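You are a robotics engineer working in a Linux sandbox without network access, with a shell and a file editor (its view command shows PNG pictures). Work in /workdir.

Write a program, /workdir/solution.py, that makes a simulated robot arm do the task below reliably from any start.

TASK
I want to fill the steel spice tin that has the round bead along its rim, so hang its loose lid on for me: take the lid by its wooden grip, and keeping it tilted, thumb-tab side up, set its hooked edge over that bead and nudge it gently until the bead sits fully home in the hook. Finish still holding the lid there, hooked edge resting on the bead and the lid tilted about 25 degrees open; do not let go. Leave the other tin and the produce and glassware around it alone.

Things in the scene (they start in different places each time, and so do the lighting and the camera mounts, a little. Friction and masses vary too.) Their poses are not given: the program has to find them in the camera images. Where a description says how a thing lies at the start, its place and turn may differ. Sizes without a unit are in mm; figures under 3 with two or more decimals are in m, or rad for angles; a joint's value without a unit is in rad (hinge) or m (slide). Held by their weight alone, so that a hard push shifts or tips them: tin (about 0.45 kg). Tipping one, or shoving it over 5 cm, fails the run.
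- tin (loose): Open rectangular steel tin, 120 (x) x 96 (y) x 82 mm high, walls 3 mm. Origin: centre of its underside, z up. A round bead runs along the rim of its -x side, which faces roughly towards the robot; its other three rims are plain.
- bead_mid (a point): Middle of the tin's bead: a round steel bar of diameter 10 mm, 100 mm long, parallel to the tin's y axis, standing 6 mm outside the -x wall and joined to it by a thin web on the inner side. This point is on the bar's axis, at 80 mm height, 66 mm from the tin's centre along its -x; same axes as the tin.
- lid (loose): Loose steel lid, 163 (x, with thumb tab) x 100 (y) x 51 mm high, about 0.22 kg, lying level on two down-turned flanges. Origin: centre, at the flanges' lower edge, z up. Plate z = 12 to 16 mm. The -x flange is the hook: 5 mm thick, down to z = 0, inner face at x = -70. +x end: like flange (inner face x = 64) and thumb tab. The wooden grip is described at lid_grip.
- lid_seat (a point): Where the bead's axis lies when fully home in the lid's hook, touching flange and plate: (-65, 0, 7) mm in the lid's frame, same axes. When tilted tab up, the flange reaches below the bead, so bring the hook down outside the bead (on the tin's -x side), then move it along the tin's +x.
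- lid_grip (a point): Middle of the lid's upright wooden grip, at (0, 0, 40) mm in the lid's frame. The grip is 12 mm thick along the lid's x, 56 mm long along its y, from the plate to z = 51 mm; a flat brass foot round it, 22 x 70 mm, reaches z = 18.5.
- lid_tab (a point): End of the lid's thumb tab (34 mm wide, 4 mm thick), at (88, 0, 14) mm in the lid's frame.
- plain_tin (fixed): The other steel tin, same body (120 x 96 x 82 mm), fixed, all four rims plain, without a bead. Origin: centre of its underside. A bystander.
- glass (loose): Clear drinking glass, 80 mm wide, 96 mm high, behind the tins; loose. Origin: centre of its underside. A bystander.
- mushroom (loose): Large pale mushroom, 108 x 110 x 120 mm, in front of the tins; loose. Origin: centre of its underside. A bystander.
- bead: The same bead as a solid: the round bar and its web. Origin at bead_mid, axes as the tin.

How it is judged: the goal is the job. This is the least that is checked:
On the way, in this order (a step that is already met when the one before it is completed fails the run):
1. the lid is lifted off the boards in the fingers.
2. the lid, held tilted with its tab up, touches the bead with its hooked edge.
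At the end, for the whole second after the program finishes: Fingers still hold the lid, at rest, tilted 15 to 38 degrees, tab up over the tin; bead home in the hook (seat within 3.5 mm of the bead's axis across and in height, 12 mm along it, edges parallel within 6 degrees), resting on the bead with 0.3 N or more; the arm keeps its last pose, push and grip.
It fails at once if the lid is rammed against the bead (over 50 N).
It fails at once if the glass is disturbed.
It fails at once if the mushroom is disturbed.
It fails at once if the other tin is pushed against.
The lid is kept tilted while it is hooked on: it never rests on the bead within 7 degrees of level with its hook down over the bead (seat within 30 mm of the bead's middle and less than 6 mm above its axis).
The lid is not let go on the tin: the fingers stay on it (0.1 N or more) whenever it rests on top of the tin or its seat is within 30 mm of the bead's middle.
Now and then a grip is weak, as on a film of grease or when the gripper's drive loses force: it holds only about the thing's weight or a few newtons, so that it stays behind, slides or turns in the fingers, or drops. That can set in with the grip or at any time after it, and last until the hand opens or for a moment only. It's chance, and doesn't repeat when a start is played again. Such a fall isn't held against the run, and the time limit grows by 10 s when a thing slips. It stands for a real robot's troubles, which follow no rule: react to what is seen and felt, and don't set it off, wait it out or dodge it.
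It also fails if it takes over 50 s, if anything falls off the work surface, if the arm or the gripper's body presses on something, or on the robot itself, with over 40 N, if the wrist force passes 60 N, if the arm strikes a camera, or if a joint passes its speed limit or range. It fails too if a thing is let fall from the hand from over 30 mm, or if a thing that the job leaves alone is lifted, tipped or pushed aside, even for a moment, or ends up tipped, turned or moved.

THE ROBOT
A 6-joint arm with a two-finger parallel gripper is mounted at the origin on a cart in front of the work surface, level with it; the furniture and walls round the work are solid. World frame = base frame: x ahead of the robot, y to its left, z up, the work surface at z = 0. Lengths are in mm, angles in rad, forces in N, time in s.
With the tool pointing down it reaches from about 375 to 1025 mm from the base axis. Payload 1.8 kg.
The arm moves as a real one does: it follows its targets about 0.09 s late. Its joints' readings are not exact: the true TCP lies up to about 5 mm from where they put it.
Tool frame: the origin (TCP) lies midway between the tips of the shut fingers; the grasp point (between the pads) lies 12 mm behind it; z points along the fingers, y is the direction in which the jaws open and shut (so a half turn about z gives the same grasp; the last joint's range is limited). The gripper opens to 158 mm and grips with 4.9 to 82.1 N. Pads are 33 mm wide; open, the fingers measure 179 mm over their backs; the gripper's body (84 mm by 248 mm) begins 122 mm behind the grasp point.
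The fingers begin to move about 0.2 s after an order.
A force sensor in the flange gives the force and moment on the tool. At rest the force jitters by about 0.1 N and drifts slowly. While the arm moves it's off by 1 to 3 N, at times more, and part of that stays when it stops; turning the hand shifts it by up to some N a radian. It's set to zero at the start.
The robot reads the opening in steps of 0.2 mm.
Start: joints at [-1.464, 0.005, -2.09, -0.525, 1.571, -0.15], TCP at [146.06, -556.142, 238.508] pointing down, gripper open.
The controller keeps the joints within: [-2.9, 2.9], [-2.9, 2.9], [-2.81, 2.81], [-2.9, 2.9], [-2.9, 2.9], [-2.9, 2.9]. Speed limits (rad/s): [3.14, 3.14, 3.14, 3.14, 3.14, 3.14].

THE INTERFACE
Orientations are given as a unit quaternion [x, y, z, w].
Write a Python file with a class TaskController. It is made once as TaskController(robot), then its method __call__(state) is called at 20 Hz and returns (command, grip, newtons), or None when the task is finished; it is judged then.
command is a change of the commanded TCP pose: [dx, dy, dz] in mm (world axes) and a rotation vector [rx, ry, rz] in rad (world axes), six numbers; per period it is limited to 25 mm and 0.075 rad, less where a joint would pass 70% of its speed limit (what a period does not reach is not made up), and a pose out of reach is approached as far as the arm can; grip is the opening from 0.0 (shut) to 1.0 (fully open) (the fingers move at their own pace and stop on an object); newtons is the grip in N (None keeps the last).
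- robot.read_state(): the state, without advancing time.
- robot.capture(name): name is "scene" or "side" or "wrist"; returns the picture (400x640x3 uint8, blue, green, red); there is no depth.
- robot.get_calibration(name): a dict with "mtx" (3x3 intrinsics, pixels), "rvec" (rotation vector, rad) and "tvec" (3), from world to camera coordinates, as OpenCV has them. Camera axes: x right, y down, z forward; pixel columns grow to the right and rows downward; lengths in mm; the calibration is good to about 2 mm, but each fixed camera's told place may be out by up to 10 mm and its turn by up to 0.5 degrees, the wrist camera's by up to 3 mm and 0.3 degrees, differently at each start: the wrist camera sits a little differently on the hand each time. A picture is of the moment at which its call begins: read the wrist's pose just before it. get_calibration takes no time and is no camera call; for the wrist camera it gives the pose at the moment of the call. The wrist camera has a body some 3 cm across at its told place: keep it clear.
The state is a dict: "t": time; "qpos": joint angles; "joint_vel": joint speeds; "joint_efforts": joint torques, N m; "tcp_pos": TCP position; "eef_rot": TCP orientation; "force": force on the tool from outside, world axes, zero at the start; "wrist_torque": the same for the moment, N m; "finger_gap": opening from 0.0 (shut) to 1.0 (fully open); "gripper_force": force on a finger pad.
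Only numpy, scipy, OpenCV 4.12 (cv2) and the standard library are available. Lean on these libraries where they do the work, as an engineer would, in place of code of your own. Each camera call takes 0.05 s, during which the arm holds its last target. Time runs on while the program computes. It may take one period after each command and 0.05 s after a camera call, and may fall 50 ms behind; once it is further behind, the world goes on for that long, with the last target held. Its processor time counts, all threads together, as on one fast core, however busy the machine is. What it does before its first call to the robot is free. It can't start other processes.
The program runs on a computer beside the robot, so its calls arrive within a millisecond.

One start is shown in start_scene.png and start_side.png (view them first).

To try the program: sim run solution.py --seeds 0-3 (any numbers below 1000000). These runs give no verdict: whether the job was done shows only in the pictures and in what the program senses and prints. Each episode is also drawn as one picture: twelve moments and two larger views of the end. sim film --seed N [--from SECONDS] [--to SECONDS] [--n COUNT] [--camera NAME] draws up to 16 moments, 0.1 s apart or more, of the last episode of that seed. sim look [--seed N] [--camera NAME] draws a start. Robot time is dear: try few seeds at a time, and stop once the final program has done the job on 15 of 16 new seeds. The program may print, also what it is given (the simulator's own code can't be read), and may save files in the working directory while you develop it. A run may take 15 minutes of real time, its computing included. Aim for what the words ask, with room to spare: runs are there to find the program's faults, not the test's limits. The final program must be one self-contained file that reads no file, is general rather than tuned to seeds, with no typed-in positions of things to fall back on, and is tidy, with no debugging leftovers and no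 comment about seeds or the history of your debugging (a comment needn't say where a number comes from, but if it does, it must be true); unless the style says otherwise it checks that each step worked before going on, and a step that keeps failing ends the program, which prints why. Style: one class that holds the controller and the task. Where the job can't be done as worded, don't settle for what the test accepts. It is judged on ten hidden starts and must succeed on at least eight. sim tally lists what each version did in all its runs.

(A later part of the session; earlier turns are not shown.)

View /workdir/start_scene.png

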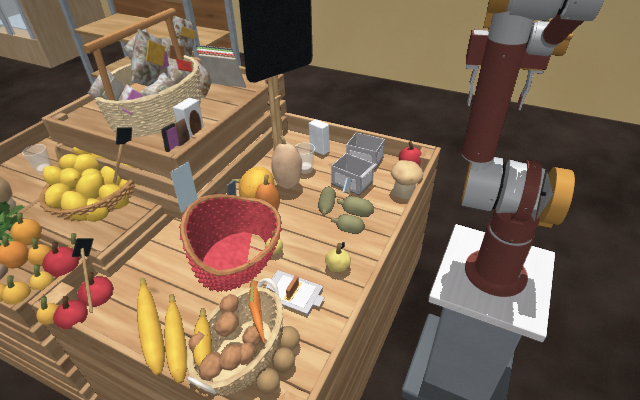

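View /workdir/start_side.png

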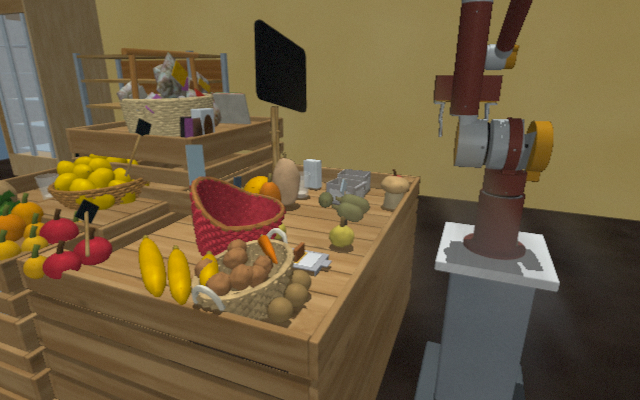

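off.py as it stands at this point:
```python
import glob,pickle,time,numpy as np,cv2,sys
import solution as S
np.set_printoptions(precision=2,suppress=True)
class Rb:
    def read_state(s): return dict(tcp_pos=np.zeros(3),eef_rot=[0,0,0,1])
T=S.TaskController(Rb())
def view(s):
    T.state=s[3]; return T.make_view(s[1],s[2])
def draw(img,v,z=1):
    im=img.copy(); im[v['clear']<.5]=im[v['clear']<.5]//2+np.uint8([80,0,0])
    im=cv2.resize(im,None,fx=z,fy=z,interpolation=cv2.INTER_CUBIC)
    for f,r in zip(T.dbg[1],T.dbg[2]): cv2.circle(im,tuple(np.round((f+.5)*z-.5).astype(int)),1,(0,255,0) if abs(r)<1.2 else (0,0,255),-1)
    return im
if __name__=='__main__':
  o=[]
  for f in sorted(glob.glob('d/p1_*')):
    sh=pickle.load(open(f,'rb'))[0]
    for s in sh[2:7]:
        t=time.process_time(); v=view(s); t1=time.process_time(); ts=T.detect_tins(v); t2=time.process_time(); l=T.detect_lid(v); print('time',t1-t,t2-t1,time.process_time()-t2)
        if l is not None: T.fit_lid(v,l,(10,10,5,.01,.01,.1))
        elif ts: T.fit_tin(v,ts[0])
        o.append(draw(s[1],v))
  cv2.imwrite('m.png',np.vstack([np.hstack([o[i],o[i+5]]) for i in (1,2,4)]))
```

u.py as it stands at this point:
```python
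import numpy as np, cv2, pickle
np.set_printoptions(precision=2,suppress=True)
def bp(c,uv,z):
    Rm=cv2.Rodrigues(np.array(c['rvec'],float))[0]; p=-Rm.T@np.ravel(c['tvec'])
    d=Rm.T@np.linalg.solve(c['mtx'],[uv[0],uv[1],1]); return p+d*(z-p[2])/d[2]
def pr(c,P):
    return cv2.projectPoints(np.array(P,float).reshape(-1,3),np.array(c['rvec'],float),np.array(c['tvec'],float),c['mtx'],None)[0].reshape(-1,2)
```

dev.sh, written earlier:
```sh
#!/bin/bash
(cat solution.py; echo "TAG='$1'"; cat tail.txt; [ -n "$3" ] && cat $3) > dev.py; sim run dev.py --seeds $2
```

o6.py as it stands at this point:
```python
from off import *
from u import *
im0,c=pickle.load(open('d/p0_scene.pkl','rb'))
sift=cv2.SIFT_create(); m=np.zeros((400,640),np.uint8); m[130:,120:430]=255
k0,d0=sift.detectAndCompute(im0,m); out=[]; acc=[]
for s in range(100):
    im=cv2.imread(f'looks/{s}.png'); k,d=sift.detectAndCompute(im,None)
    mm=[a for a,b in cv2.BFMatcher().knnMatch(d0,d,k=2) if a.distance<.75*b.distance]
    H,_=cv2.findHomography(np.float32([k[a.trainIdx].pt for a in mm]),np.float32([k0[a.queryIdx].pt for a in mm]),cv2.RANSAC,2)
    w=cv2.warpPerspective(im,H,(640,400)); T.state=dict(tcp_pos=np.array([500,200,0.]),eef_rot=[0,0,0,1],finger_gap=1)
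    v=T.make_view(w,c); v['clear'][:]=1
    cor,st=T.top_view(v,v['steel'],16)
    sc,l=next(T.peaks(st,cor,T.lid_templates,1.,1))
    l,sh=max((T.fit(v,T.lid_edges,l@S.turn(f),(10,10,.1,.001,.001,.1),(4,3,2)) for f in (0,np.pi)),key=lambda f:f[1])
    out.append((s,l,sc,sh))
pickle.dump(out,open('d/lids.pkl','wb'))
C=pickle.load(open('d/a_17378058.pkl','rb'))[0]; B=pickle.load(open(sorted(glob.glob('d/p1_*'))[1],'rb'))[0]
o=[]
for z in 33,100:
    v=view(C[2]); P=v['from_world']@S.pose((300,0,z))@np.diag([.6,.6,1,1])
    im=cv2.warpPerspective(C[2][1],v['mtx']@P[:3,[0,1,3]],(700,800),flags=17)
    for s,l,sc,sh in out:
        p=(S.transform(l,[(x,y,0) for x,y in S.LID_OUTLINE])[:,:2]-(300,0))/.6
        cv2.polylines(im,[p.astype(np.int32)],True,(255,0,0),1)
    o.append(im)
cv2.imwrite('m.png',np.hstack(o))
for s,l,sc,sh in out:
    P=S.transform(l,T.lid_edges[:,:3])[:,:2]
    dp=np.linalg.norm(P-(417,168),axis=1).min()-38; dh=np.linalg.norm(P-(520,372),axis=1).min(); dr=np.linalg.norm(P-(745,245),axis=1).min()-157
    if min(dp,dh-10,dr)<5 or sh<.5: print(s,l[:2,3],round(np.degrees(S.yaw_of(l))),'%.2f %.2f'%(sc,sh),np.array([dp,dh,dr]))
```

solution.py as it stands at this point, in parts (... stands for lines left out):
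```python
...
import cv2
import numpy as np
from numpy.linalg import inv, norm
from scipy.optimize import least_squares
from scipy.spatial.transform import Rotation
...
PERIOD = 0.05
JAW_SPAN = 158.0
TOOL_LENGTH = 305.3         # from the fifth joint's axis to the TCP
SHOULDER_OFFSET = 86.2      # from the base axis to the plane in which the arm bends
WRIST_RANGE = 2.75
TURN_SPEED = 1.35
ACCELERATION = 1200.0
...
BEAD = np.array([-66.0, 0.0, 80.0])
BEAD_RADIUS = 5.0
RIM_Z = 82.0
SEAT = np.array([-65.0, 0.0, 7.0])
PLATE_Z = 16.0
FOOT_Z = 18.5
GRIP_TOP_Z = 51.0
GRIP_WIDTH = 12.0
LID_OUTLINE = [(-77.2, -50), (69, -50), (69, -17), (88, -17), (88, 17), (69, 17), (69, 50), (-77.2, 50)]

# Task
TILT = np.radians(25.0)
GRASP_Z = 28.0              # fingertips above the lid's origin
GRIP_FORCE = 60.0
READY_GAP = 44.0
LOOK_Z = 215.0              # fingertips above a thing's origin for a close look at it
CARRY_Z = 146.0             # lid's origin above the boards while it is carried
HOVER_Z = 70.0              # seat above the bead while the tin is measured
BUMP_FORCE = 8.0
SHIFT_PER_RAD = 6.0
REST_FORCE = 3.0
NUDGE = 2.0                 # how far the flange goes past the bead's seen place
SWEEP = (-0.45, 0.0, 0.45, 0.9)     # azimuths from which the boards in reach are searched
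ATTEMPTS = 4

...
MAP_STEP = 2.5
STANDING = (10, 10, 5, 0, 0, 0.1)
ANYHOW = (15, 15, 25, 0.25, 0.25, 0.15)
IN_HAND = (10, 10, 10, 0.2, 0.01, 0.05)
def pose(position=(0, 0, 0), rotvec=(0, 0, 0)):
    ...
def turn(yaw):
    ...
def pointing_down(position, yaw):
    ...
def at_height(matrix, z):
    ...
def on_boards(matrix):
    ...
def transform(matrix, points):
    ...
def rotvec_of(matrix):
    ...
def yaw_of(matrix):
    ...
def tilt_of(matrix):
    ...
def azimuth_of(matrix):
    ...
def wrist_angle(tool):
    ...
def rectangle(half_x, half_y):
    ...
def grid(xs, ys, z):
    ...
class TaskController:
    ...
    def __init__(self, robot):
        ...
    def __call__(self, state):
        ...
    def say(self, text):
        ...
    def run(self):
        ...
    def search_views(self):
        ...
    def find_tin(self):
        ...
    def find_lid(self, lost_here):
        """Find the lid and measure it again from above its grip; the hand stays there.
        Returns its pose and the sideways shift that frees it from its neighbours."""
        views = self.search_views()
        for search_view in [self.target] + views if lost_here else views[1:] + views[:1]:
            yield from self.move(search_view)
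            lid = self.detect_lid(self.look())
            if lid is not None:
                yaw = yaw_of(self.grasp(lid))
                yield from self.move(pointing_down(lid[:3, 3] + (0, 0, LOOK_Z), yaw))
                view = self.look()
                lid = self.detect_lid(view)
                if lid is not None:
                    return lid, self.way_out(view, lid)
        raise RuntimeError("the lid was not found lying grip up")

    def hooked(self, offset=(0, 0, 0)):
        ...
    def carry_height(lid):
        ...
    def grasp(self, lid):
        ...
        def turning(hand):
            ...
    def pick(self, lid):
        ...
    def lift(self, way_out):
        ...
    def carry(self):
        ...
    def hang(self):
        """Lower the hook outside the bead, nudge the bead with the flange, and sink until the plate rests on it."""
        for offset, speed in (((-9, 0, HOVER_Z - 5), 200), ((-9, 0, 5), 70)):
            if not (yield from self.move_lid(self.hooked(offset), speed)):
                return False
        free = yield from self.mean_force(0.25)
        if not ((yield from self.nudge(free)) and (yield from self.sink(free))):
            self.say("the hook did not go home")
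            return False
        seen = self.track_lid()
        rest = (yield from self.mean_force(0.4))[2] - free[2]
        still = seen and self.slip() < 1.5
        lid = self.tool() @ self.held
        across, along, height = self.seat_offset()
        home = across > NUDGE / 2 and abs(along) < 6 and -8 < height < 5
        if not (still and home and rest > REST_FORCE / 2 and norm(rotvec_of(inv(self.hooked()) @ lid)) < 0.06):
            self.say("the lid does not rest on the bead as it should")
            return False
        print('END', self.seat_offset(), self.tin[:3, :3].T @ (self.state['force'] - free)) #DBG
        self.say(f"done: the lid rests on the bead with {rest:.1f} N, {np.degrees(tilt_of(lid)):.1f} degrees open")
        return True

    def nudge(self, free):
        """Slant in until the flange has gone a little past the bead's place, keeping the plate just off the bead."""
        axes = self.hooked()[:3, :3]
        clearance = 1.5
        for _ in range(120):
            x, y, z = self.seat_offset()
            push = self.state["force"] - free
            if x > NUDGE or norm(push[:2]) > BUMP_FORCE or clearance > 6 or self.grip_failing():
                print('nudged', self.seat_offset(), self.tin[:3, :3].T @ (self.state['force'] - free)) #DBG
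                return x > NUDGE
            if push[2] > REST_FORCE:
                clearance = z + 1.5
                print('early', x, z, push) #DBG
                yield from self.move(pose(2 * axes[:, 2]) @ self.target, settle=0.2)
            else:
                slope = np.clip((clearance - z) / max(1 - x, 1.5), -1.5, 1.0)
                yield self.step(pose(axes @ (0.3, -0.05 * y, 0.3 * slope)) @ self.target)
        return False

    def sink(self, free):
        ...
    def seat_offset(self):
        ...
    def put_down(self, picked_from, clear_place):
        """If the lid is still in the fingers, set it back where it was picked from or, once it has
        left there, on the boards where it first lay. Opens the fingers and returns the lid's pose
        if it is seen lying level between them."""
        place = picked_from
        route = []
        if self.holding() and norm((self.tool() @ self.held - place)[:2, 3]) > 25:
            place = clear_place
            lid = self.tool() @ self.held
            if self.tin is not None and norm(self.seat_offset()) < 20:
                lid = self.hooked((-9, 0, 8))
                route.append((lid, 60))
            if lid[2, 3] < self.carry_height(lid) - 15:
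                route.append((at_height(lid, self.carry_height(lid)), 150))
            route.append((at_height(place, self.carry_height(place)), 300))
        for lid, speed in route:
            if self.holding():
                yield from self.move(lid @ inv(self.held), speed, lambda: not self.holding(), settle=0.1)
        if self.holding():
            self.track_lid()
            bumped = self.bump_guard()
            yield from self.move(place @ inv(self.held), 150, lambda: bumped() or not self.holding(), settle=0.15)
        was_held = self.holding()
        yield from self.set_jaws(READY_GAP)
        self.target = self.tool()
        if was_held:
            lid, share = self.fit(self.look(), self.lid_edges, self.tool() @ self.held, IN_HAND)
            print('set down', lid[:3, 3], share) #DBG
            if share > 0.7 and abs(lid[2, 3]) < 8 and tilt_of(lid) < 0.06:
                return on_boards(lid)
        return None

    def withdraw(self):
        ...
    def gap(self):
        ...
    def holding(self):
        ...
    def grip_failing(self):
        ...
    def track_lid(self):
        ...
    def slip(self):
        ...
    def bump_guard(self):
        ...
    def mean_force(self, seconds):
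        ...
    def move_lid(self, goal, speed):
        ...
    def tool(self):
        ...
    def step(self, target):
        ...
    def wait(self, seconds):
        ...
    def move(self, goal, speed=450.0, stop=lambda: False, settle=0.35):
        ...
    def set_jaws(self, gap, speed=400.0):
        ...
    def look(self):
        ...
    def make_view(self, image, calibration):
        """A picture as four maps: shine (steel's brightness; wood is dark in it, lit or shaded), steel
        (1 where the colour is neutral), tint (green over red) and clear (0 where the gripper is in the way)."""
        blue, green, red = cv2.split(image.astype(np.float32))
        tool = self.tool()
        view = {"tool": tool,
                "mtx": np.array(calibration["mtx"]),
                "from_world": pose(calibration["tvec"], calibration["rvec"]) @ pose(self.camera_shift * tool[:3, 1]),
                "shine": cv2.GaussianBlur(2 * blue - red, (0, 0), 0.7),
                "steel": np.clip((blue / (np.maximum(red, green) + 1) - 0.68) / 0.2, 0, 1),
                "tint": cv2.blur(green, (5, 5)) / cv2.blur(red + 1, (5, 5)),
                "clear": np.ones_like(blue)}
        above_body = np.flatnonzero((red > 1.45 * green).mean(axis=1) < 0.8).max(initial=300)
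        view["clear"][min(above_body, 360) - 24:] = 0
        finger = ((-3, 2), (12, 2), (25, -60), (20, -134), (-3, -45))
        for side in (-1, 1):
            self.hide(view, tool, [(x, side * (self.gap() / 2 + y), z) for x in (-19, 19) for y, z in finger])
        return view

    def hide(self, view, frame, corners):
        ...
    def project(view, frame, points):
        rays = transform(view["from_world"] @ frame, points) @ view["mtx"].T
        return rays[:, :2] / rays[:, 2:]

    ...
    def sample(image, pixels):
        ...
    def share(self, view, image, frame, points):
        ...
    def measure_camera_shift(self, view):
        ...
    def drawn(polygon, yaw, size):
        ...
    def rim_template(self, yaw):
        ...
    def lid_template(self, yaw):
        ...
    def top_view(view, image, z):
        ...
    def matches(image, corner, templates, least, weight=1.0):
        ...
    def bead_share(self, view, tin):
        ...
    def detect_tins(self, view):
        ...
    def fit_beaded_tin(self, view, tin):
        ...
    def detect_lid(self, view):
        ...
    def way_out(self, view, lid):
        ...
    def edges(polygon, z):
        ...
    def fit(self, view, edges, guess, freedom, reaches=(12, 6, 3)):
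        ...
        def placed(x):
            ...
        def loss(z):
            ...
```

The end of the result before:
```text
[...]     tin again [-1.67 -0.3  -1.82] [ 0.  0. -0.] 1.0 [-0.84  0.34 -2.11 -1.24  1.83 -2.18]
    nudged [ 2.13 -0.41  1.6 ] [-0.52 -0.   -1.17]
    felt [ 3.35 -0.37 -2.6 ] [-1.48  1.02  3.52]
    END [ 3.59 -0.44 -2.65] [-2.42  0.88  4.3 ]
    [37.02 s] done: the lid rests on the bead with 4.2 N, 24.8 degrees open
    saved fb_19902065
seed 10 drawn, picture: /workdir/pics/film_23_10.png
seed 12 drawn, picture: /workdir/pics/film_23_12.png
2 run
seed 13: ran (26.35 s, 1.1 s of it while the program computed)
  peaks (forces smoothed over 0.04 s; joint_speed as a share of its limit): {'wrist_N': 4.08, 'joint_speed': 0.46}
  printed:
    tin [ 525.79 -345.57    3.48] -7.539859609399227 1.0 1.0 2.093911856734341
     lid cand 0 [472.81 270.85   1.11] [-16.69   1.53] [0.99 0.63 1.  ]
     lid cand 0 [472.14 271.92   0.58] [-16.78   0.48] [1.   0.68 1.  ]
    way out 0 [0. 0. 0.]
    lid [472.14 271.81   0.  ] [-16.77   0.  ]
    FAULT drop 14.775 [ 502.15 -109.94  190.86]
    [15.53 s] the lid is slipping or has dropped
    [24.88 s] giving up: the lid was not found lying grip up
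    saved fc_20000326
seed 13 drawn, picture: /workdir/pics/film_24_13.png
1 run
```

```bash
cd /workdir; python3 - <<'E'
from off import *
a=pickle.load(open('d/fb_19902065.pkl','rb'))[0]; b=pickle.load(open('d/fc_20000326.pkl','rb'))[0]
o=[s[1] for s in a if 18<s[3]['t']<24][:2]+[s[1] for s in b if s[3]['t']>15.5][:4]
cv2.imwrite('m.png',np.vstack([np.hstack(o[i:i+2]) for i in (0,2,4)]))
E
sim film --seed 12 --from 17.3 --to 18.4 --n 8 --camera side
```

View /workdir/m.png

```text
picture: /workdir/pics/part_1_12.png
```

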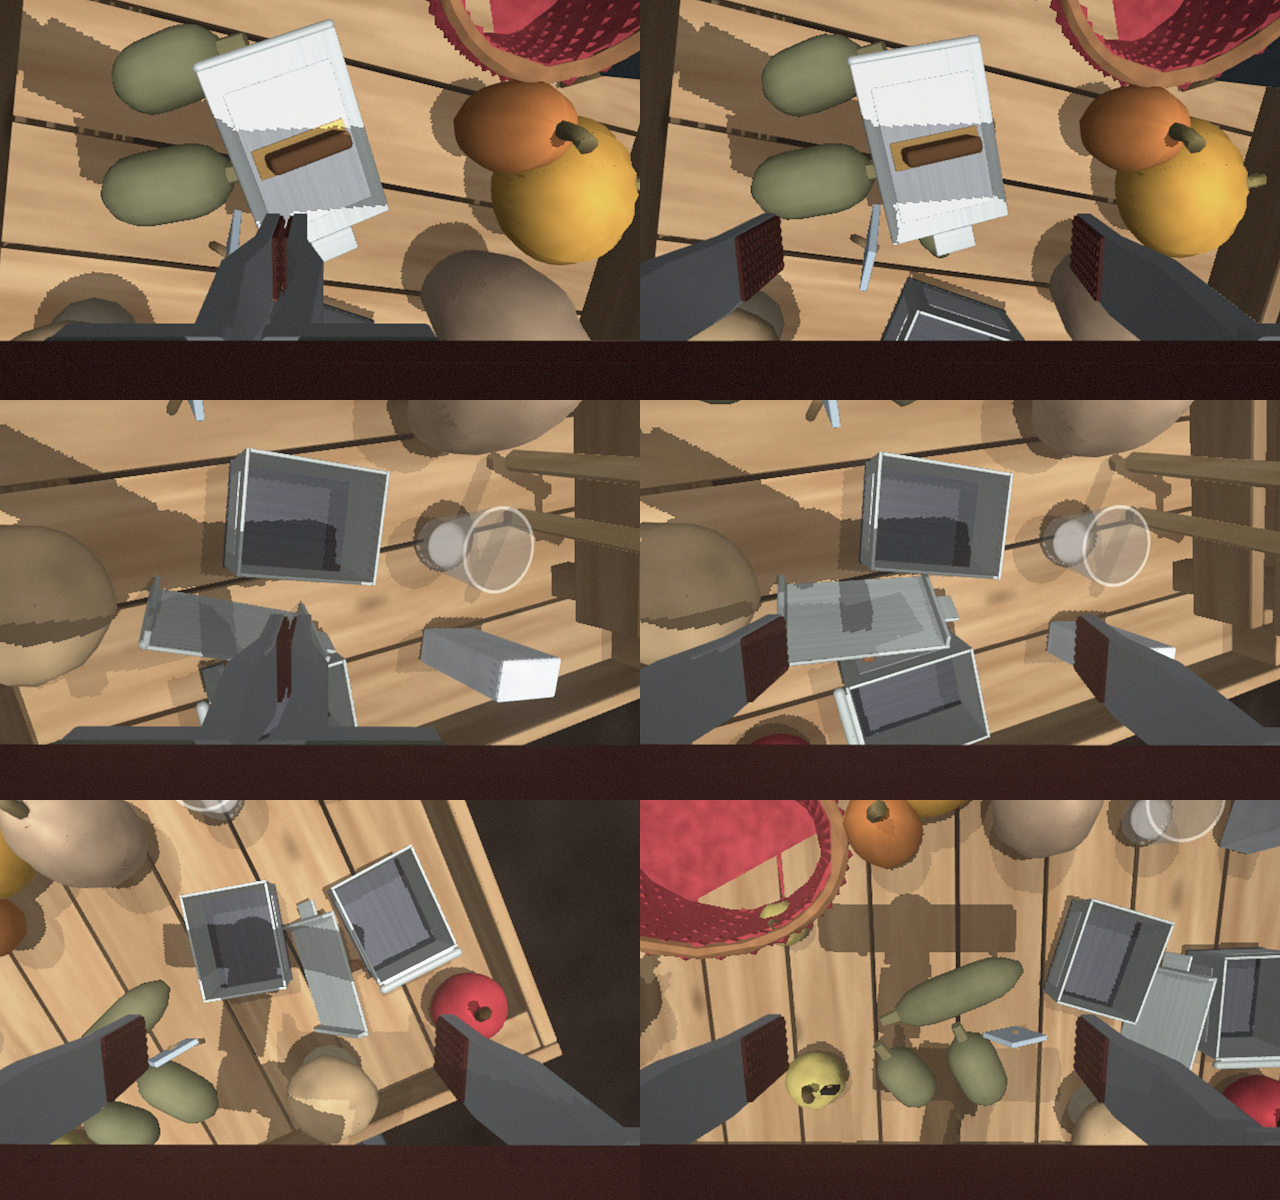

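```bash
cd /workdir; cat > o10.py <<'E'
from off import *
from u import *
im0,c=pickle.load(open('d/p0_scene.pkl','rb'))
sift=cv2.SIFT_create(); m=np.zeros((400,640),np.uint8); m[110:280,230:430]=255
k0,d0=sift.detectAndCompute(im0,m); res=[]
for s in range(100):
    im=cv2.imread(f'looks/{s}.png'); k,d=sift.detectAndCompute(im,None)
    mm=[a for a,b in cv2.BFMatcher().knnMatch(d0,d,k=2) if a.distance<.75*b.distance]
    H,_=cv2.estimateAffine2D(np.float32([k[a.trainIdx].pt for a in mm]),np.float32([k0[a.queryIdx].pt for a in mm]),method=cv2.RANSAC,ransacReprojThreshold=1.5)
    w=cv2.warpAffine(im,H,(640,400)); T.state=dict(tcp_pos=np.array([550,-250,0.]),eef_rot=[0,0,0,1],finger_gap=1)
    v=T.make_view(w,c); v['clear'][:]=1
    P=v['from_world']@S.pose((290,-450,88))@np.diag([2.6,2.6,1,1])
    t=cv2.warpPerspective(w,v['mtx']@P[:3,[0,1,3]],(150,150),flags=17); cv2.putText(t,str(s),(2,14),0,.5,(0,0,0),2); res.append(t)
cv2.imwrite('m.png',np.vstack([np.hstack(res[i:i+10]) for i in range(0,100,10)]))
sh=pickle.load(open('d/d_19250719.pkl','rb'))[0]
cv2.imwrite('m2.png',np.hstack([s[1] for s in sh if 26.5<s[3]['t']<29]))
E
python3 o10.py
```

View /workdir/m.png

View /workdir/m2.png

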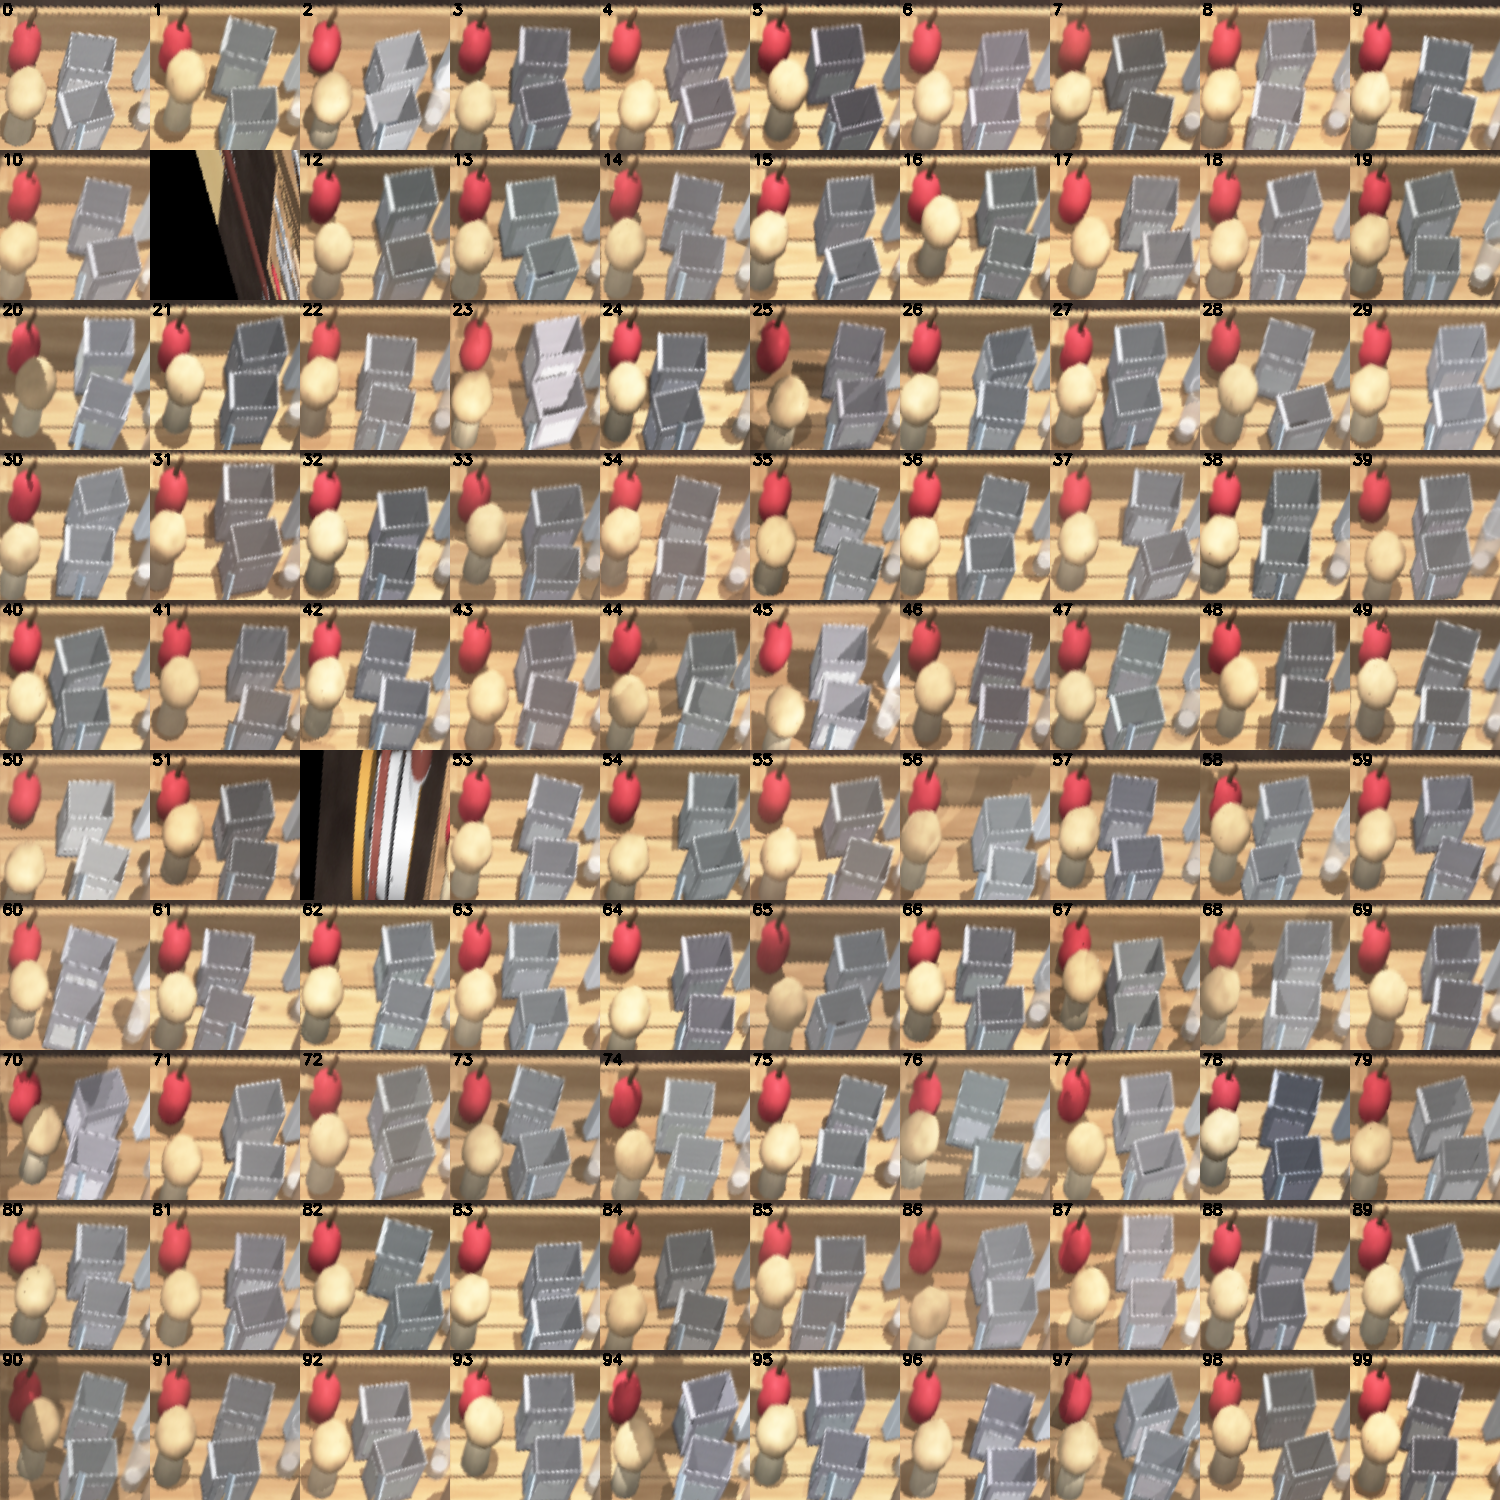

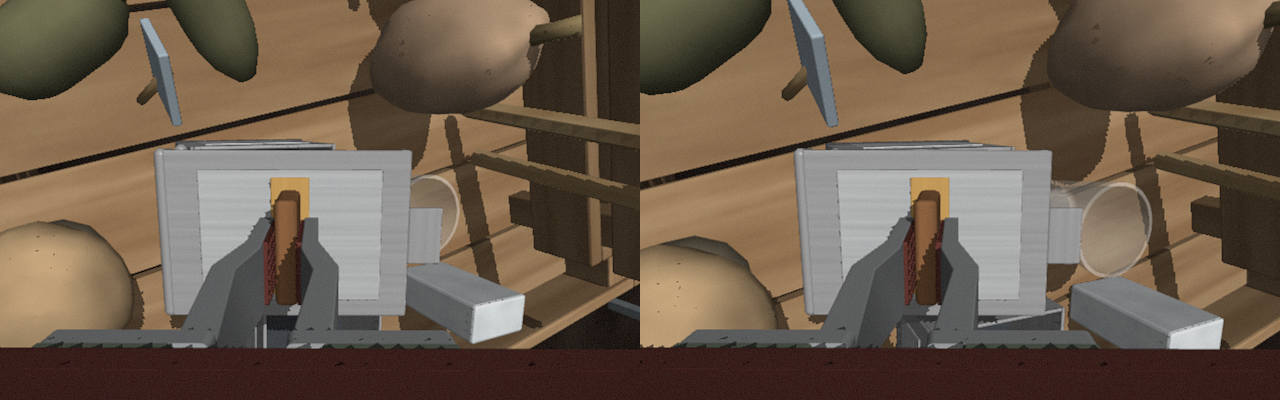

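```bash
cd /workdir; python3 - <<'E'
s=open('solution.py').read()
def rep(a,b,n=1):
    global s
    assert s.count(a)>=1,a
    s=s.replace(a,b)
rep("(((-9, 0, HOVER_Z - 5), 200), ((-9, 0, 5), 70))","(((ENTRY[0], 0, HOVER_Z - 5), 200), (ENTRY, 70))")
rep("lid = self.hooked((-9, 0, 8))","lid = self.hooked(ENTRY)")
rep("BUMP_FORCE = 8.0","ENTRY = (-6.0, 0.0, 7.0)    # seat from the bead, in the tin's axes, with the flange just outside it\nBUMP_FORCE = 8.0")
rep('''                slope = np.clip((clearance - z) / max(1 - x, 1.5), -1.5, 1.0)
                yield self.step(pose(axes @ (0.3, -0.05 * y, 0.3 * slope)) @ self.target)
''','''                heading = np.array([1.0, -0.2 * y, (clearance - z) / max(1 - x, 1.5)])
                yield self.step(pose(axes @ heading * 0.35 / norm(heading)) @ self.target)
''')
open('solution.py','w').write(s)
E
./dev.sh g 91,8,47,61 meas.txt | grep -v -e narrow -e "lid cand"
python3 - <<'E'
from off import *
o=[]
for f in sorted(glob.glob('d/g_*.pkl')):
    sh=pickle.load(open(f,'rb'))[0]; o.append((255*(sh[-5][1]/255)**.7).astype(np.uint8))
cv2.imwrite('m.png',np.vstack([np.hstack(o[:2]),np.hstack(o[2:4])]))
E
```

View /workdir/m.png

```text
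seed 91: ran (26.75 s, 0.4 s of it while the program computed)
  peaks (forces smoothed over 0.04 s; joint_speed as a share of its limit): {'wrist_N': 4.17, 'joint_speed': 0.4}
  printed:
    tin [ 531.82 -187.79    2.98] -6.409990965015136 1.0 1.0 1.3803623153908586
    way out 11 [-2.96 10.6   0.  ]
    lid [448.3  267.91   0.  ] [15.59  0.  ]
    tin again [-2.13  0.39 -2.05] [0. 0. 0.] 1.0 [-0.69  0.07 -2.48 -1.34  1.81 -2.11]
    nudged [ 2.14 -0.1   1.64] [-1.52  0.37 -0.18]
    felt [ 4.65 -0.62 -2.74] [-1.2   0.11  3.16]
    END [ 4.8  -0.67 -2.89] [-2.05 -0.19  5.71]
    [23.10 s] done: the lid rests on the bead with 5.5 N, 24.7 degrees open
    tin again [ 4.08 -0.19 -0.29] [0.  0.  0.1] 1.0 [-0.7   0.07 -2.49 -1.37  1.81 -2.11]
    MEAS bead moved [ 4.08 -0.3  -0.29] yaw 0.10007898879464747 seat travel world x 5.57 z -0.59
    saved g_20196166
seed 8: ran (25.98 s, 0.33 s of it while the program computed)
  peaks (forces smoothed over 0.04 s; joint_speed as a share of its limit): {'wrist_N': 4.55, 'joint_speed': 0.42}
  printed:
    tin [ 511.57 -198.4     2.16] 9.265333491316122 1.0 1.0 -0.46290685103590024
    way out 0 [0. 0. 0.]
    lid [455.39 305.03   0.  ] [-32.34   0.  ]
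    tin again [ 1.31 -1.82 -1.3 ] [ 0.    0.   -0.03] 1.0 [-0.77  0.04 -2.43 -1.17  1.91 -2.46]
    nudged [ 2.25 -0.16  1.72] [-0.98 -0.09 -0.56]
    felt [ 5.02 -0.93 -4.02] [-1.95  0.16  3.08]
    END [ 5.16 -1.   -3.91] [-2.92  0.1   6.28]
    [22.28 s] done: the lid rests on the bead with 5.8 N, 24.8 degrees open
    tin again [ 5.54 -0.05 -0.58] [0.   0.   0.39] 1.0 [-0.77  0.05 -2.43 -1.18  1.91 -2.46]
    MEAS bead moved [ 5.54 -0.51 -0.58] yaw 0.39483075540595874 seat travel world x 6.32 z -1.36
    saved g_20196368
seed 47: ran (26.64 s, 0.34 s of it while the program computed)
  peaks (forces smoothed over 0.04 s; joint_speed as a share of its limit): {'wrist_N': 4.25, 'joint_speed': 0.39}
  printed:
    tin [ 538.77 -188.87   -0.25] -12.569316917887333 1.0 1.0 0.2891974131160664
    way out 1 [ 0.97 -0.22  0.  ]
    lid [497.84 290.66   0.  ] [167.03   0.  ]
    tin again [ 0.72 -0.14 -0.82] [ 0.    0.   -0.09] 1.0 [-0.45  0.07 -2.53 -1.46  1.67  1.36]
    nudged [ 2.27 -0.09  1.95] [-0.67  0.12 -0.88]
    felt [ 4.75 -0.67 -3.21] [-1.53  0.18  3.29]
    END [ 4.68 -0.8  -3.34] [-1.49 -0.42  4.47]
    [22.99 s] done: the lid rests on the bead with 4.4 N, 24.9 degrees open
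    tin again [ 5.44 -0.11  0.35] [0.   0.   0.72] 1.0 [-0.46  0.08 -2.53 -1.47  1.67  1.36]
    MEAS bead moved [ 5.45 -0.94  0.35] yaw 0.7165155909534131 seat travel world x 5.65 z -1.05
    saved g_20197275
seed 61: ran (26.97 s, 0.33 s of it while the program computed)
  peaks (forces smoothed over 0.04 s; joint_speed as a share of its limit): {'wrist_N': 5.06, 'joint_speed': 0.38}
  printed:
    tin [ 510.45 -337.09    0.99] 6.763969263196836 1.0 1.0 -0.9514962896254584
    way out 0 [0. 0. 0.]
    lid [455.68 289.02   0.  ] [2.87 0.  ]
    tin again [ 1.96 -3.01 -1.61] [ 0.   0.  -0.1] 1.0 [-0.95  0.18 -2.24 -1.06  1.95 -2.6 ]
    nudged [ 2.23 -0.36  1.67] [-1.25 -0.02 -0.18]
    felt [ 5.44 -1.06 -3.6 ] [-2.21  0.55  3.32]
    END [ 5.44 -1.31 -3.77] [-2.4   1.42  6.82]
    [23.27 s] done: the lid rests on the bead with 6.5 N, 25.0 degrees open
    tin again [ 5.4  -0.3  -0.76] [0.   0.   0.22] 1.0 [-0.95  0.19 -2.23 -1.07  1.95 -2.6 ]
    MEAS bead moved [ 5.4  -0.55 -0.76] yaw 0.21647057140168105 seat travel world x 6.52 z -1.12
    saved g_20197212
seed 8 drawn, picture: /workdir/pics/film_28_8.png
seed 47 drawn, picture: /workdir/pics/film_28_47.png
seed 61 drawn, picture: /workdir/pics/film_28_61.png
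seed 91 drawn, picture: /workdir/pics/film_28_91.png
4 run
```

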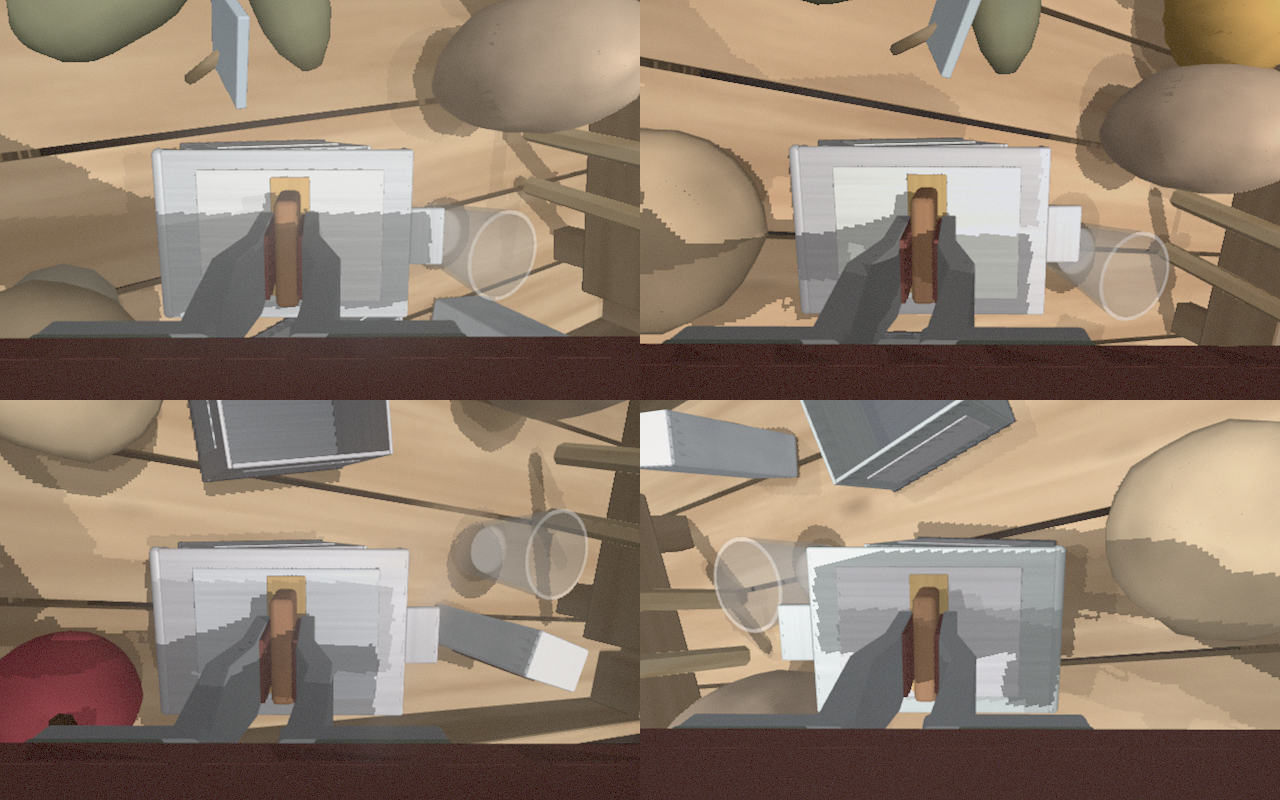

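```bash
cd /workdir; cp solution.py solution_dbg.py; sed -i '/#DBG$/d' solution.py; python3 - <<'E'
s=open('solution.py').read()
def rep(a,b,n=1):
    global s
    assert s.count(a)>=1,a
    s=s.replace(a,b)
rep("LID_OUTLINE = [","# The outline as it is seen: the hooked edge is rolled and shows a little beyond its flange.\nLID_OUTLINE = [")
rep('''        views = self.search_views()
        for search_view in [self.target] + views if lost_here else views[1:] + views[:1]:
''','''        views = self.search_views()
        views = [self.target] + views if lost_here else views[1:] + views[:1]   # else the view of the tin comes last
        for search_view in views:
''')
open('solution.py','w').write(s)
E
cat solution.py | sed -n 1,470p; awk 'length>120' solution.py; python3 -m pyflakes solution.py 2>&1 | head
```

```text
"""Hang the loose lid on the bead of the spice tin and hold it there, tilted open.

The wrist camera finds the tin and the lid (template search, then a fit of their edges) and
watches the lid in the fingers. The hook is seated by a slow slanting push that ends on force.
Lengths are in mm, angles in rad, forces in N; poses are 4x4 matrices.
"""
import cv2
import numpy as np
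from numpy.linalg import inv, norm
from scipy.optimize import least_squares
from scipy.spatial.transform import Rotation

# Robot
PERIOD = 0.05
JAW_SPAN = 158.0
TOOL_LENGTH = 305.3         # from the fifth joint's axis to the TCP
SHOULDER_OFFSET = 86.2      # from the base axis to the plane in which the arm bends
WRIST_RANGE = 2.75
TURN_SPEED = 1.35
ACCELERATION = 1200.0

# Tin and lid, each in its own frame
BEAD = np.array([-66.0, 0.0, 80.0])
BEAD_RADIUS = 5.0
RIM_Z = 82.0
SEAT = np.array([-65.0, 0.0, 7.0])
PLATE_Z = 16.0
FOOT_Z = 18.5
GRIP_TOP_Z = 51.0
GRIP_WIDTH = 12.0
# The outline as it is seen: the hooked edge is rolled and shows a little beyond its flange.
LID_OUTLINE = [(-77.2, -50), (69, -50), (69, -17), (88, -17), (88, 17), (69, 17), (69, 50), (-77.2, 50)]

# Task
TILT = np.radians(25.0)
GRASP_Z = 28.0              # fingertips above the lid's origin
GRIP_FORCE = 60.0
READY_GAP = 44.0
LOOK_Z = 215.0              # fingertips above a thing's origin for a close look at it
CARRY_Z = 146.0             # lid's origin above the boards while it is carried
HOVER_Z = 70.0              # seat above the bead while the tin is measured
ENTRY = (-6.0, 0.0, 7.0)    # seat from the bead, in the tin's axes, with the flange just outside it
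BUMP_FORCE = 8.0
SHIFT_PER_RAD = 6.0
REST_FORCE = 3.0
NUDGE = 2.0                 # how far the flange goes past the bead's seen place
SWEEP = (-0.45, 0.0, 0.45, 0.9)     # azimuths from which the boards in reach are searched
ATTEMPTS = 4

# Vision: how far a fit may stray from its guess (x, y, z, then turns about them)
MAP_STEP = 2.5
STANDING = (10, 10, 5, 0, 0, 0.1)
ANYHOW = (15, 15, 25, 0.25, 0.25, 0.15)
IN_HAND = (10, 10, 10, 0.2, 0.01, 0.05)


def pose(position=(0, 0, 0), rotvec=(0, 0, 0)):
    matrix = np.eye(4)
    matrix[:3, :3] = cv2.Rodrigues(np.array(rotvec, float))[0]
    matrix[:3, 3] = np.ravel(position)
    return matrix


def turn(yaw):
    return pose(rotvec=(0, 0, yaw))


def pointing_down(position, yaw):
    return pose(position, (0, 0, yaw)) @ pose(rotvec=(np.pi, 0, 0))


def at_height(matrix, z):
    return pose((0, 0, z - matrix[2, 3])) @ matrix


def on_boards(matrix):
    return pose((*matrix[:2, 3], 0), (0, 0, yaw_of(matrix)))


def transform(matrix, points):
    return np.asarray(points, float) @ matrix[:3, :3].T + matrix[:3, 3]


def rotvec_of(matrix):
    return Rotation.from_matrix(matrix[:3, :3]).as_rotvec()


def yaw_of(matrix):
    return np.arctan2(matrix[1, 0], matrix[0, 0])


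def tilt_of(matrix):
    return np.arccos(min(abs(matrix[2, 2]), 1.0))


def azimuth_of(matrix):
    return np.arctan2(matrix[1, 3], matrix[0, 3])


def wrist_angle(tool):
    """The last joint's angle for a tool pose."""
    x, y, _ = transform(tool, (0, 0, -TOOL_LENGTH))
    base = np.arctan2(y, x) - np.arcsin(SHOULDER_OFFSET / np.hypot(x, y))
    sideways = np.array([np.sin(base), -np.cos(base), 0]) @ tool[:3, :3]
    return np.arctan2(sideways[0], sideways[1])


def rectangle(half_x, half_y):
    return [(-half_x, -half_y), (half_x, -half_y), (half_x, half_y), (-half_x, half_y)]


def grid(xs, ys, z):
    return np.array([(x, y, z) for x in xs for y in ys], float)


class TaskController:
    """Runs the task as a generator that yields one motion command per period."""

    def __init__(self, robot):
        cv2.setNumThreads(1)
        self.outer_rim = np.array([edge for edge in self.edges(rectangle(60, 48), RIM_Z) if edge[0] > -59])
        self.tin_edges = np.vstack([self.edges(rectangle(57, 45)[::-1], RIM_Z), self.outer_rim])
        self.lid_edges = np.vstack([self.edges(LID_OUTLINE, PLATE_Z), self.edges(rectangle(11, 35)[::-1], FOOT_Z)])
        self.rim_templates = [(yaw, self.rim_template(yaw)) for yaw in np.radians(np.arange(0, 180, 4))]
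        self.lid_templates = [(yaw, self.lid_template(yaw)) for yaw in np.radians(np.arange(0, 360, 10))]

        self.robot = robot
        self.state = robot.read_state()
        self.target = self.tool()
        self.opening = 1.0
        self.camera_shift = 0.0     # error of the wrist camera's told place along the jaws
        self.tin = None
        self.held = None            # the lid's pose in the tool frame
        self.steps = self.run()

    def __call__(self, state):
        self.state = state
        try:
            return next(self.steps), self.opening, GRIP_FORCE
        except StopIteration:
            return None
        except RuntimeError as reason:
            self.say(f"giving up: {reason}")
            return None

    def say(self, text):
        print(f"[{self.state['t']:5.2f} s] {text}")

    # ------------------------------------------------------------------ task

    def run(self):
        yield from self.find_tin()
        lid, way_out = yield from self.find_lid(lost_here=False)
        clear_place = pose(way_out) @ lid
        for _ in range(ATTEMPTS):
            if lid is None or self.tin is None:
                yield from self.withdraw()
                if self.tin is None:
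                    yield from self.find_tin()
                lid, way_out = yield from self.find_lid(lost_here=True)
            if ((yield from self.pick(lid)) and (yield from self.lift(way_out))
                    and (yield from self.carry()) and (yield from self.hang())):
                return
            lid = yield from self.put_down(pose(way_out) @ lid, clear_place)
            way_out = np.zeros(3)
        raise RuntimeError(f"the lid was not hung in {ATTEMPTS} attempts")

    def search_views(self):
        """Poses that look over the boards, the nearest first."""
        here = azimuth_of(self.target)
        return [pointing_down((560 * np.cos(azimuth), 560 * np.sin(azimuth), 330), azimuth)
                for azimuth in sorted(SWEEP, key=lambda azimuth: abs(azimuth - here))]

    def find_tin(self):
        """Find the tins, and make sure of the bead from straight above, where no wall can pass for it."""
        for search_view in self.search_views():
            yield from self.move(search_view)
            self.measure_camera_shift(self.look())
            for tin in self.detect_tins(self.look()):
                yaw = azimuth_of(tin)
                above = transform(pose(tin[:3, 3], (0, 0, yaw)), (-45, 0, LOOK_Z))
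                yield from self.move(pointing_down(above, yaw))
                view = self.look()
                tin, share = self.fit(view, self.tin_edges, tin, STANDING)
                if share > 0.6 and self.bead_share(view, tin) > 0.7:
                    self.tin = tin
                    return
        raise RuntimeError("no tin with a bead was found")

    def find_lid(self, lost_here):
        """Find the lid and measure it again from above its grip; the hand stays there.
        Returns its pose and the sideways shift that frees it from its neighbours."""
        views = self.search_views()
        views = [self.target] + views if lost_here else views[1:] + views[:1]   # else the view of the tin comes last
        for search_view in views:
            yield from self.move(search_view)
            lid = self.detect_lid(self.look())
            if lid is not None:
                yaw = yaw_of(self.grasp(lid))
                yield from self.move(pointing_down(lid[:3, 3] + (0, 0, LOOK_Z), yaw))
                view = self.look()
                lid = self.detect_lid(view)
                if lid is not None:
                    return lid, self.way_out(view, lid)
        raise RuntimeError("the lid was not found lying grip up")

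    def hooked(self, offset=(0, 0, 0)):
        """The lid's pose with its seat at this offset from the bead, in the tin's axes."""
        return self.tin @ pose(BEAD + offset, (0, -TILT, 0)) @ pose(-SEAT)

    @staticmethod
    def carry_height(lid):
        return CARRY_Z + 80 * np.sin(tilt_of(lid))

    def grasp(self, lid):
        """Of the two hand poses on the grip, the one that needs less turning and keeps the wrist in range."""
        def turning(hand):
            at_lid, at_tin = wrist_angle(lid @ hand), wrist_angle(self.hooked() @ hand)
            return (max(abs(at_lid), abs(at_tin), WRIST_RANGE),
                    abs(at_lid - wrist_angle(self.target)) + 2 * abs(at_tin - at_lid))

        return lid @ min((pointing_down((0, 0, GRASP_Z), yaw) for yaw in (np.pi / 2, -np.pi / 2)), key=turning)

    def pick(self, lid):
        grasp = self.grasp(lid)
        route = [(grasp, 80, 0.35)]
        if norm((grasp - self.target)[:3, 3]) > 40:
            yield from self.set_jaws(READY_GAP)
            route.insert(0, (grasp @ pose((0, 0, -25)), 250, 0))
        bumped = self.bump_guard()
        for goal, speed, settle in route:
            if not (yield from self.move(goal, speed, bumped, settle)):
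                self.say("the hand met something on its way down to the grip")
                return False
        yield from self.set_jaws(0.0, speed=100)
        self.held = inv(self.tool()) @ lid
        if self.grip_failing() or not self.track_lid():
            self.say("the grip did not take")
            return False
        return True

    def lift(self, way_out):
        """Lift the lid to carrying height, giving way sideways to anything that overhangs it."""
        free = np.array(self.state["force"])
        lid = self.tool() @ self.held
        stages = [(lid[2, 3] + 30, 60), (max(self.carry_height(lid), lid[2, 3] + 60), 200)]
        for _ in range(6):
            if way_out.any():
                yield from self.move(pose(way_out) @ self.target, 60, self.grip_failing, settle=0.1)
            height, speed = stages[0]
            bumped = self.bump_guard()
            lifted = yield from self.move(at_height(self.target @ self.held, height) @ inv(self.held), speed,
                                          lambda: self.grip_failing() or bumped(), settle=0.2)
            if self.slip() > 3 or self.grip_failing():
                self.say("the lid did not come up with the fingers")
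                return False
            push = (self.state["force"] - free) * (1, 1, 0)
            way_out = 8 * push / norm(push) if norm(push) > 4 or bumped() else np.zeros(3)
            if lifted:
                stages.pop(0)
            if not stages:
                return True
        self.say("the lid is caught under something")
        return False

    def carry(self):
        """Bring the lid, tilted, over the tin and to one side of it, so that the camera sees both."""
        aside = -50 * np.sign(inv(self.held)[1, 0])
        if not (yield from self.move_lid(self.hooked((20, aside, HOVER_Z)), 350)):
            return False
        view = self.look()
        self.hide(view, view["tool"] @ self.held, [(x, y, z) for x, y in LID_OUTLINE for z in (0, PLATE_Z)])
        tin, share = self.fit_beaded_tin(view, self.tin)
        if share < 0.7 or abs(tin[2, 3]) > 12:
            self.say("the tin is no longer where it was")
            self.tin = None
            return False
        self.tin = tin
        return True

    def hang(self):
        """Lower the hook outside the bead, nudge the bead with the flange, and sink until the plate rests on it."""
        for offset, speed in (((ENTRY[0], 0, HOVER_Z - 5), 200), (ENTRY, 70)):
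            if not (yield from self.move_lid(self.hooked(offset), speed)):
                return False
        free = yield from self.mean_force(0.25)
        if not ((yield from self.nudge(free)) and (yield from self.sink(free))):
            self.say("the hook did not go home")
            return False
        seen = self.track_lid()
        rest = (yield from self.mean_force(0.4))[2] - free[2]
        still = seen and self.slip() < 1.5
        lid = self.tool() @ self.held
        across, along, height = self.seat_offset()
        home = across > NUDGE / 2 and abs(along) < 6 and -8 < height < 5
        if not (still and home and rest > REST_FORCE / 2 and norm(rotvec_of(inv(self.hooked()) @ lid)) < 0.06):
            self.say("the lid does not rest on the bead as it should")
            return False
        self.say(f"done: the lid rests on the bead with {rest:.1f} N, {np.degrees(tilt_of(lid)):.1f} degrees open")
        return True

    def nudge(self, free):
        """Slant in until the flange has gone a little past the bead's place, keeping the plate just off the bead."""
        axes = self.hooked()[:3, :3]
        clearance = 1.5
        for _ in range(120):
            x, y, z = self.seat_offset()
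            push = self.state["force"] - free
            if x > NUDGE or norm(push[:2]) > BUMP_FORCE or clearance > 6 or self.grip_failing():
                return x > NUDGE
            if push[2] > REST_FORCE:
                clearance = z + 1.5
                yield from self.move(pose(2 * axes[:, 2]) @ self.target, settle=0.2)
            else:
                heading = np.array([1.0, -0.2 * y, (clearance - z) / max(1 - x, 1.5)])
                yield self.step(pose(axes @ heading * 0.35 / norm(heading)) @ self.target)
        return False

    def sink(self, free):
        """Go down along the flange, still leaning on it, until the plate is felt to rest on the bead."""
        axes = self.hooked()[:3, :3]
        for _ in range(120):
            if self.state["force"][2] - free[2] > REST_FORCE:
                if (yield from self.mean_force(0.3))[2] - free[2] > REST_FORCE:
                    return True
            if self.seat_offset()[2] < -10 or norm(self.state["force"] - free) > BUMP_FORCE or self.grip_failing():
                break
            yield self.step(pose(axes @ (0.03, 0, -0.16)) @ self.target)
        return False

    def seat_offset(self):
        """Where the seat is from the bead as last seen, along the tilted lid's axes."""
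        return transform(inv(self.hooked()) @ self.tool() @ self.held, SEAT) - SEAT

    def put_down(self, picked_from, clear_place):
        """If the lid is still in the fingers, set it back where it was picked from or, once it has
        left there, on the boards where it first lay. Opens the fingers and returns the lid's pose
        if it is seen lying level between them."""
        place = picked_from
        route = []
        if self.holding() and norm((self.tool() @ self.held - place)[:2, 3]) > 25:
            place = clear_place
            lid = self.tool() @ self.held
            if self.tin is not None and norm(self.seat_offset()) < 20:
                lid = self.hooked(ENTRY)
                route.append((lid, 60))
            if lid[2, 3] < self.carry_height(lid) - 15:
                route.append((at_height(lid, self.carry_height(lid)), 150))
            route.append((at_height(place, self.carry_height(place)), 300))
        for lid, speed in route:
            if self.holding():
                yield from self.move(lid @ inv(self.held), speed, lambda: not self.holding(), settle=0.1)
        if self.holding():
            self.track_lid()
            bumped = self.bump_guard()
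            yield from self.move(place @ inv(self.held), 150, lambda: bumped() or not self.holding(), settle=0.15)
        was_held = self.holding()
        yield from self.set_jaws(READY_GAP)
        self.target = self.tool()
        if was_held:
            lid, share = self.fit(self.look(), self.lid_edges, self.tool() @ self.held, IN_HAND)
            if share > 0.7 and abs(lid[2, 3]) < 8 and tilt_of(lid) < 0.06:
                return on_boards(lid)
        return None

    def withdraw(self):
        yield from self.move(at_height(self.target, max(self.target[2, 3] + 30, LOOK_Z)), 250, settle=0)
        yield from self.set_jaws(JAW_SPAN)

    # ------------------------------------------------------------------ grip and force

    def gap(self):
        return self.state["finger_gap"] * JAW_SPAN

    def holding(self):
        return self.opening == 0 and self.gap() > GRIP_WIDTH / 2

    def grip_failing(self):
        return abs(self.gap() - GRIP_WIDTH) > 3 or self.state["gripper_force"] < GRIP_FORCE / 2

    def track_lid(self):
        """Measure the lid's pose in the fingers; False if it is not seen there."""
        view = self.look()
        expected = view["tool"] @ self.held
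        lid, share = self.fit(view, self.lid_edges, expected, IN_HAND, (2.5, 2))
        moved, moved_share = self.fit(view, self.lid_edges, expected, IN_HAND, (24, 12, 6, 3))
        if moved_share > share + 0.15:
            lid, share = moved, moved_share
        if share > 0.5:
            self.held = inv(view["tool"]) @ lid
        return share > 0.5

    def slip(self):
        """How far the lid's corners have moved in the fingers since the last look."""
        corners = [(x, y, 0) for x, y in LID_OUTLINE]
        before = transform(self.held, corners)
        if not self.track_lid():
            return np.inf
        return norm(transform(self.held, corners) - before, axis=1).max()

    def bump_guard(self):
        """A test for contact from now on; it allows for the shift that turning the hand gives the reading."""
        free, start = np.array(self.state["force"]), inv(self.tool())
        return lambda: norm(self.state["force"] - free) > BUMP_FORCE + SHIFT_PER_RAD * norm(rotvec_of(start @ self.tool()))

    def mean_force(self, seconds):
        forces = []
        for command in self.wait(seconds):
            yield command
            forces.append(self.state["force"])
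        return np.mean(forces, axis=0)

    def move_lid(self, goal, speed):
        """Move the lid to a pose, stopping at a bump or a failing grip. A slip that has come to an end with
        the grip still well between the pads is made up for. True if the lid got there."""
        slips = 0
        for _ in range(4):
            bumped = self.bump_guard()
            arrived = yield from self.move(goal @ inv(self.held), speed, lambda: self.grip_failing() or bumped())
            slip = self.slip()
            slips += slip > 2
            _, along, height = inv(self.held)[:3, 3]
            secure = abs(along) < 11 and height < GRIP_TOP_Z - 12 and tilt_of(self.held) < 0.2
            if self.grip_failing() or slip == np.inf or slips > 1 or not secure:
                self.say("the lid is slipping or has dropped")
                return False
            if bumped():
                break
            if arrived and slip <= 2:
                return True
        self.say("the lid met something on its way")
        return False

    # ------------------------------------------------------------------ motion

    def tool(self):
        return pose(self.state["tcp_pos"], Rotation.from_quat(self.state["eef_rot"]).as_rotvec())

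    def step(self, target):
        command = np.r_[target[:3, 3] - self.target[:3, 3], rotvec_of(target @ inv(self.target))]
        self.target = target
        return command

    def wait(self, seconds):
        for _ in range(round(seconds / PERIOD)):
            yield np.zeros(6)

    def move(self, goal, speed=450.0, stop=lambda: False, settle=0.35):
        """Move in a straight line, turning the way round that the wrist allows; False if stop() cut it short."""
        start = self.target
        shift = goal[:3, 3] - start[:3, 3]
        spin = azimuth_of(goal) - azimuth_of(start) - wrist_angle(goal) + wrist_angle(start)
        lean = rotvec_of(inv(turn(spin) @ start) @ goal)
        cruise = max(norm(shift) / speed, np.hypot(spin, norm(lean)) / TURN_SPEED, 1e-3)
        ramp = max(norm(shift) / cruise / ACCELERATION, 0.3)
        ramp = max(min(ramp, np.sqrt(ramp * cruise)), 0.1)
        times = np.arange(PERIOD / 2, max(cruise, ramp) + ramp + PERIOD / 2, PERIOD)
        speeds = np.minimum(np.minimum(times, times[::-1]), ramp)
        done, pace = 0.0, 1.0
        for part in speeds / speeds.sum():
            if pace < 1 or stop():
                pace *= 0.6
            if pace < 0.2:
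                break
            done += pace * part
            target = turn(done * spin) @ start @ pose(rotvec=done * lean)
            target[:3, 3] = start[:3, 3] + done * shift
            yield self.step(target)
        yield from self.wait(settle)
        if pace == 1 and settle > 0.3:
        return lambda: norm(self.state["force"] - free) > BUMP_FORCE + SHIFT_PER_RAD * norm(rotvec_of(start @ self.tool()))
            slopes = [np.sum((self.project(view, placed(change + 0.01 * axis), points) - pixels) * normal, axis=1) / 0.01
```

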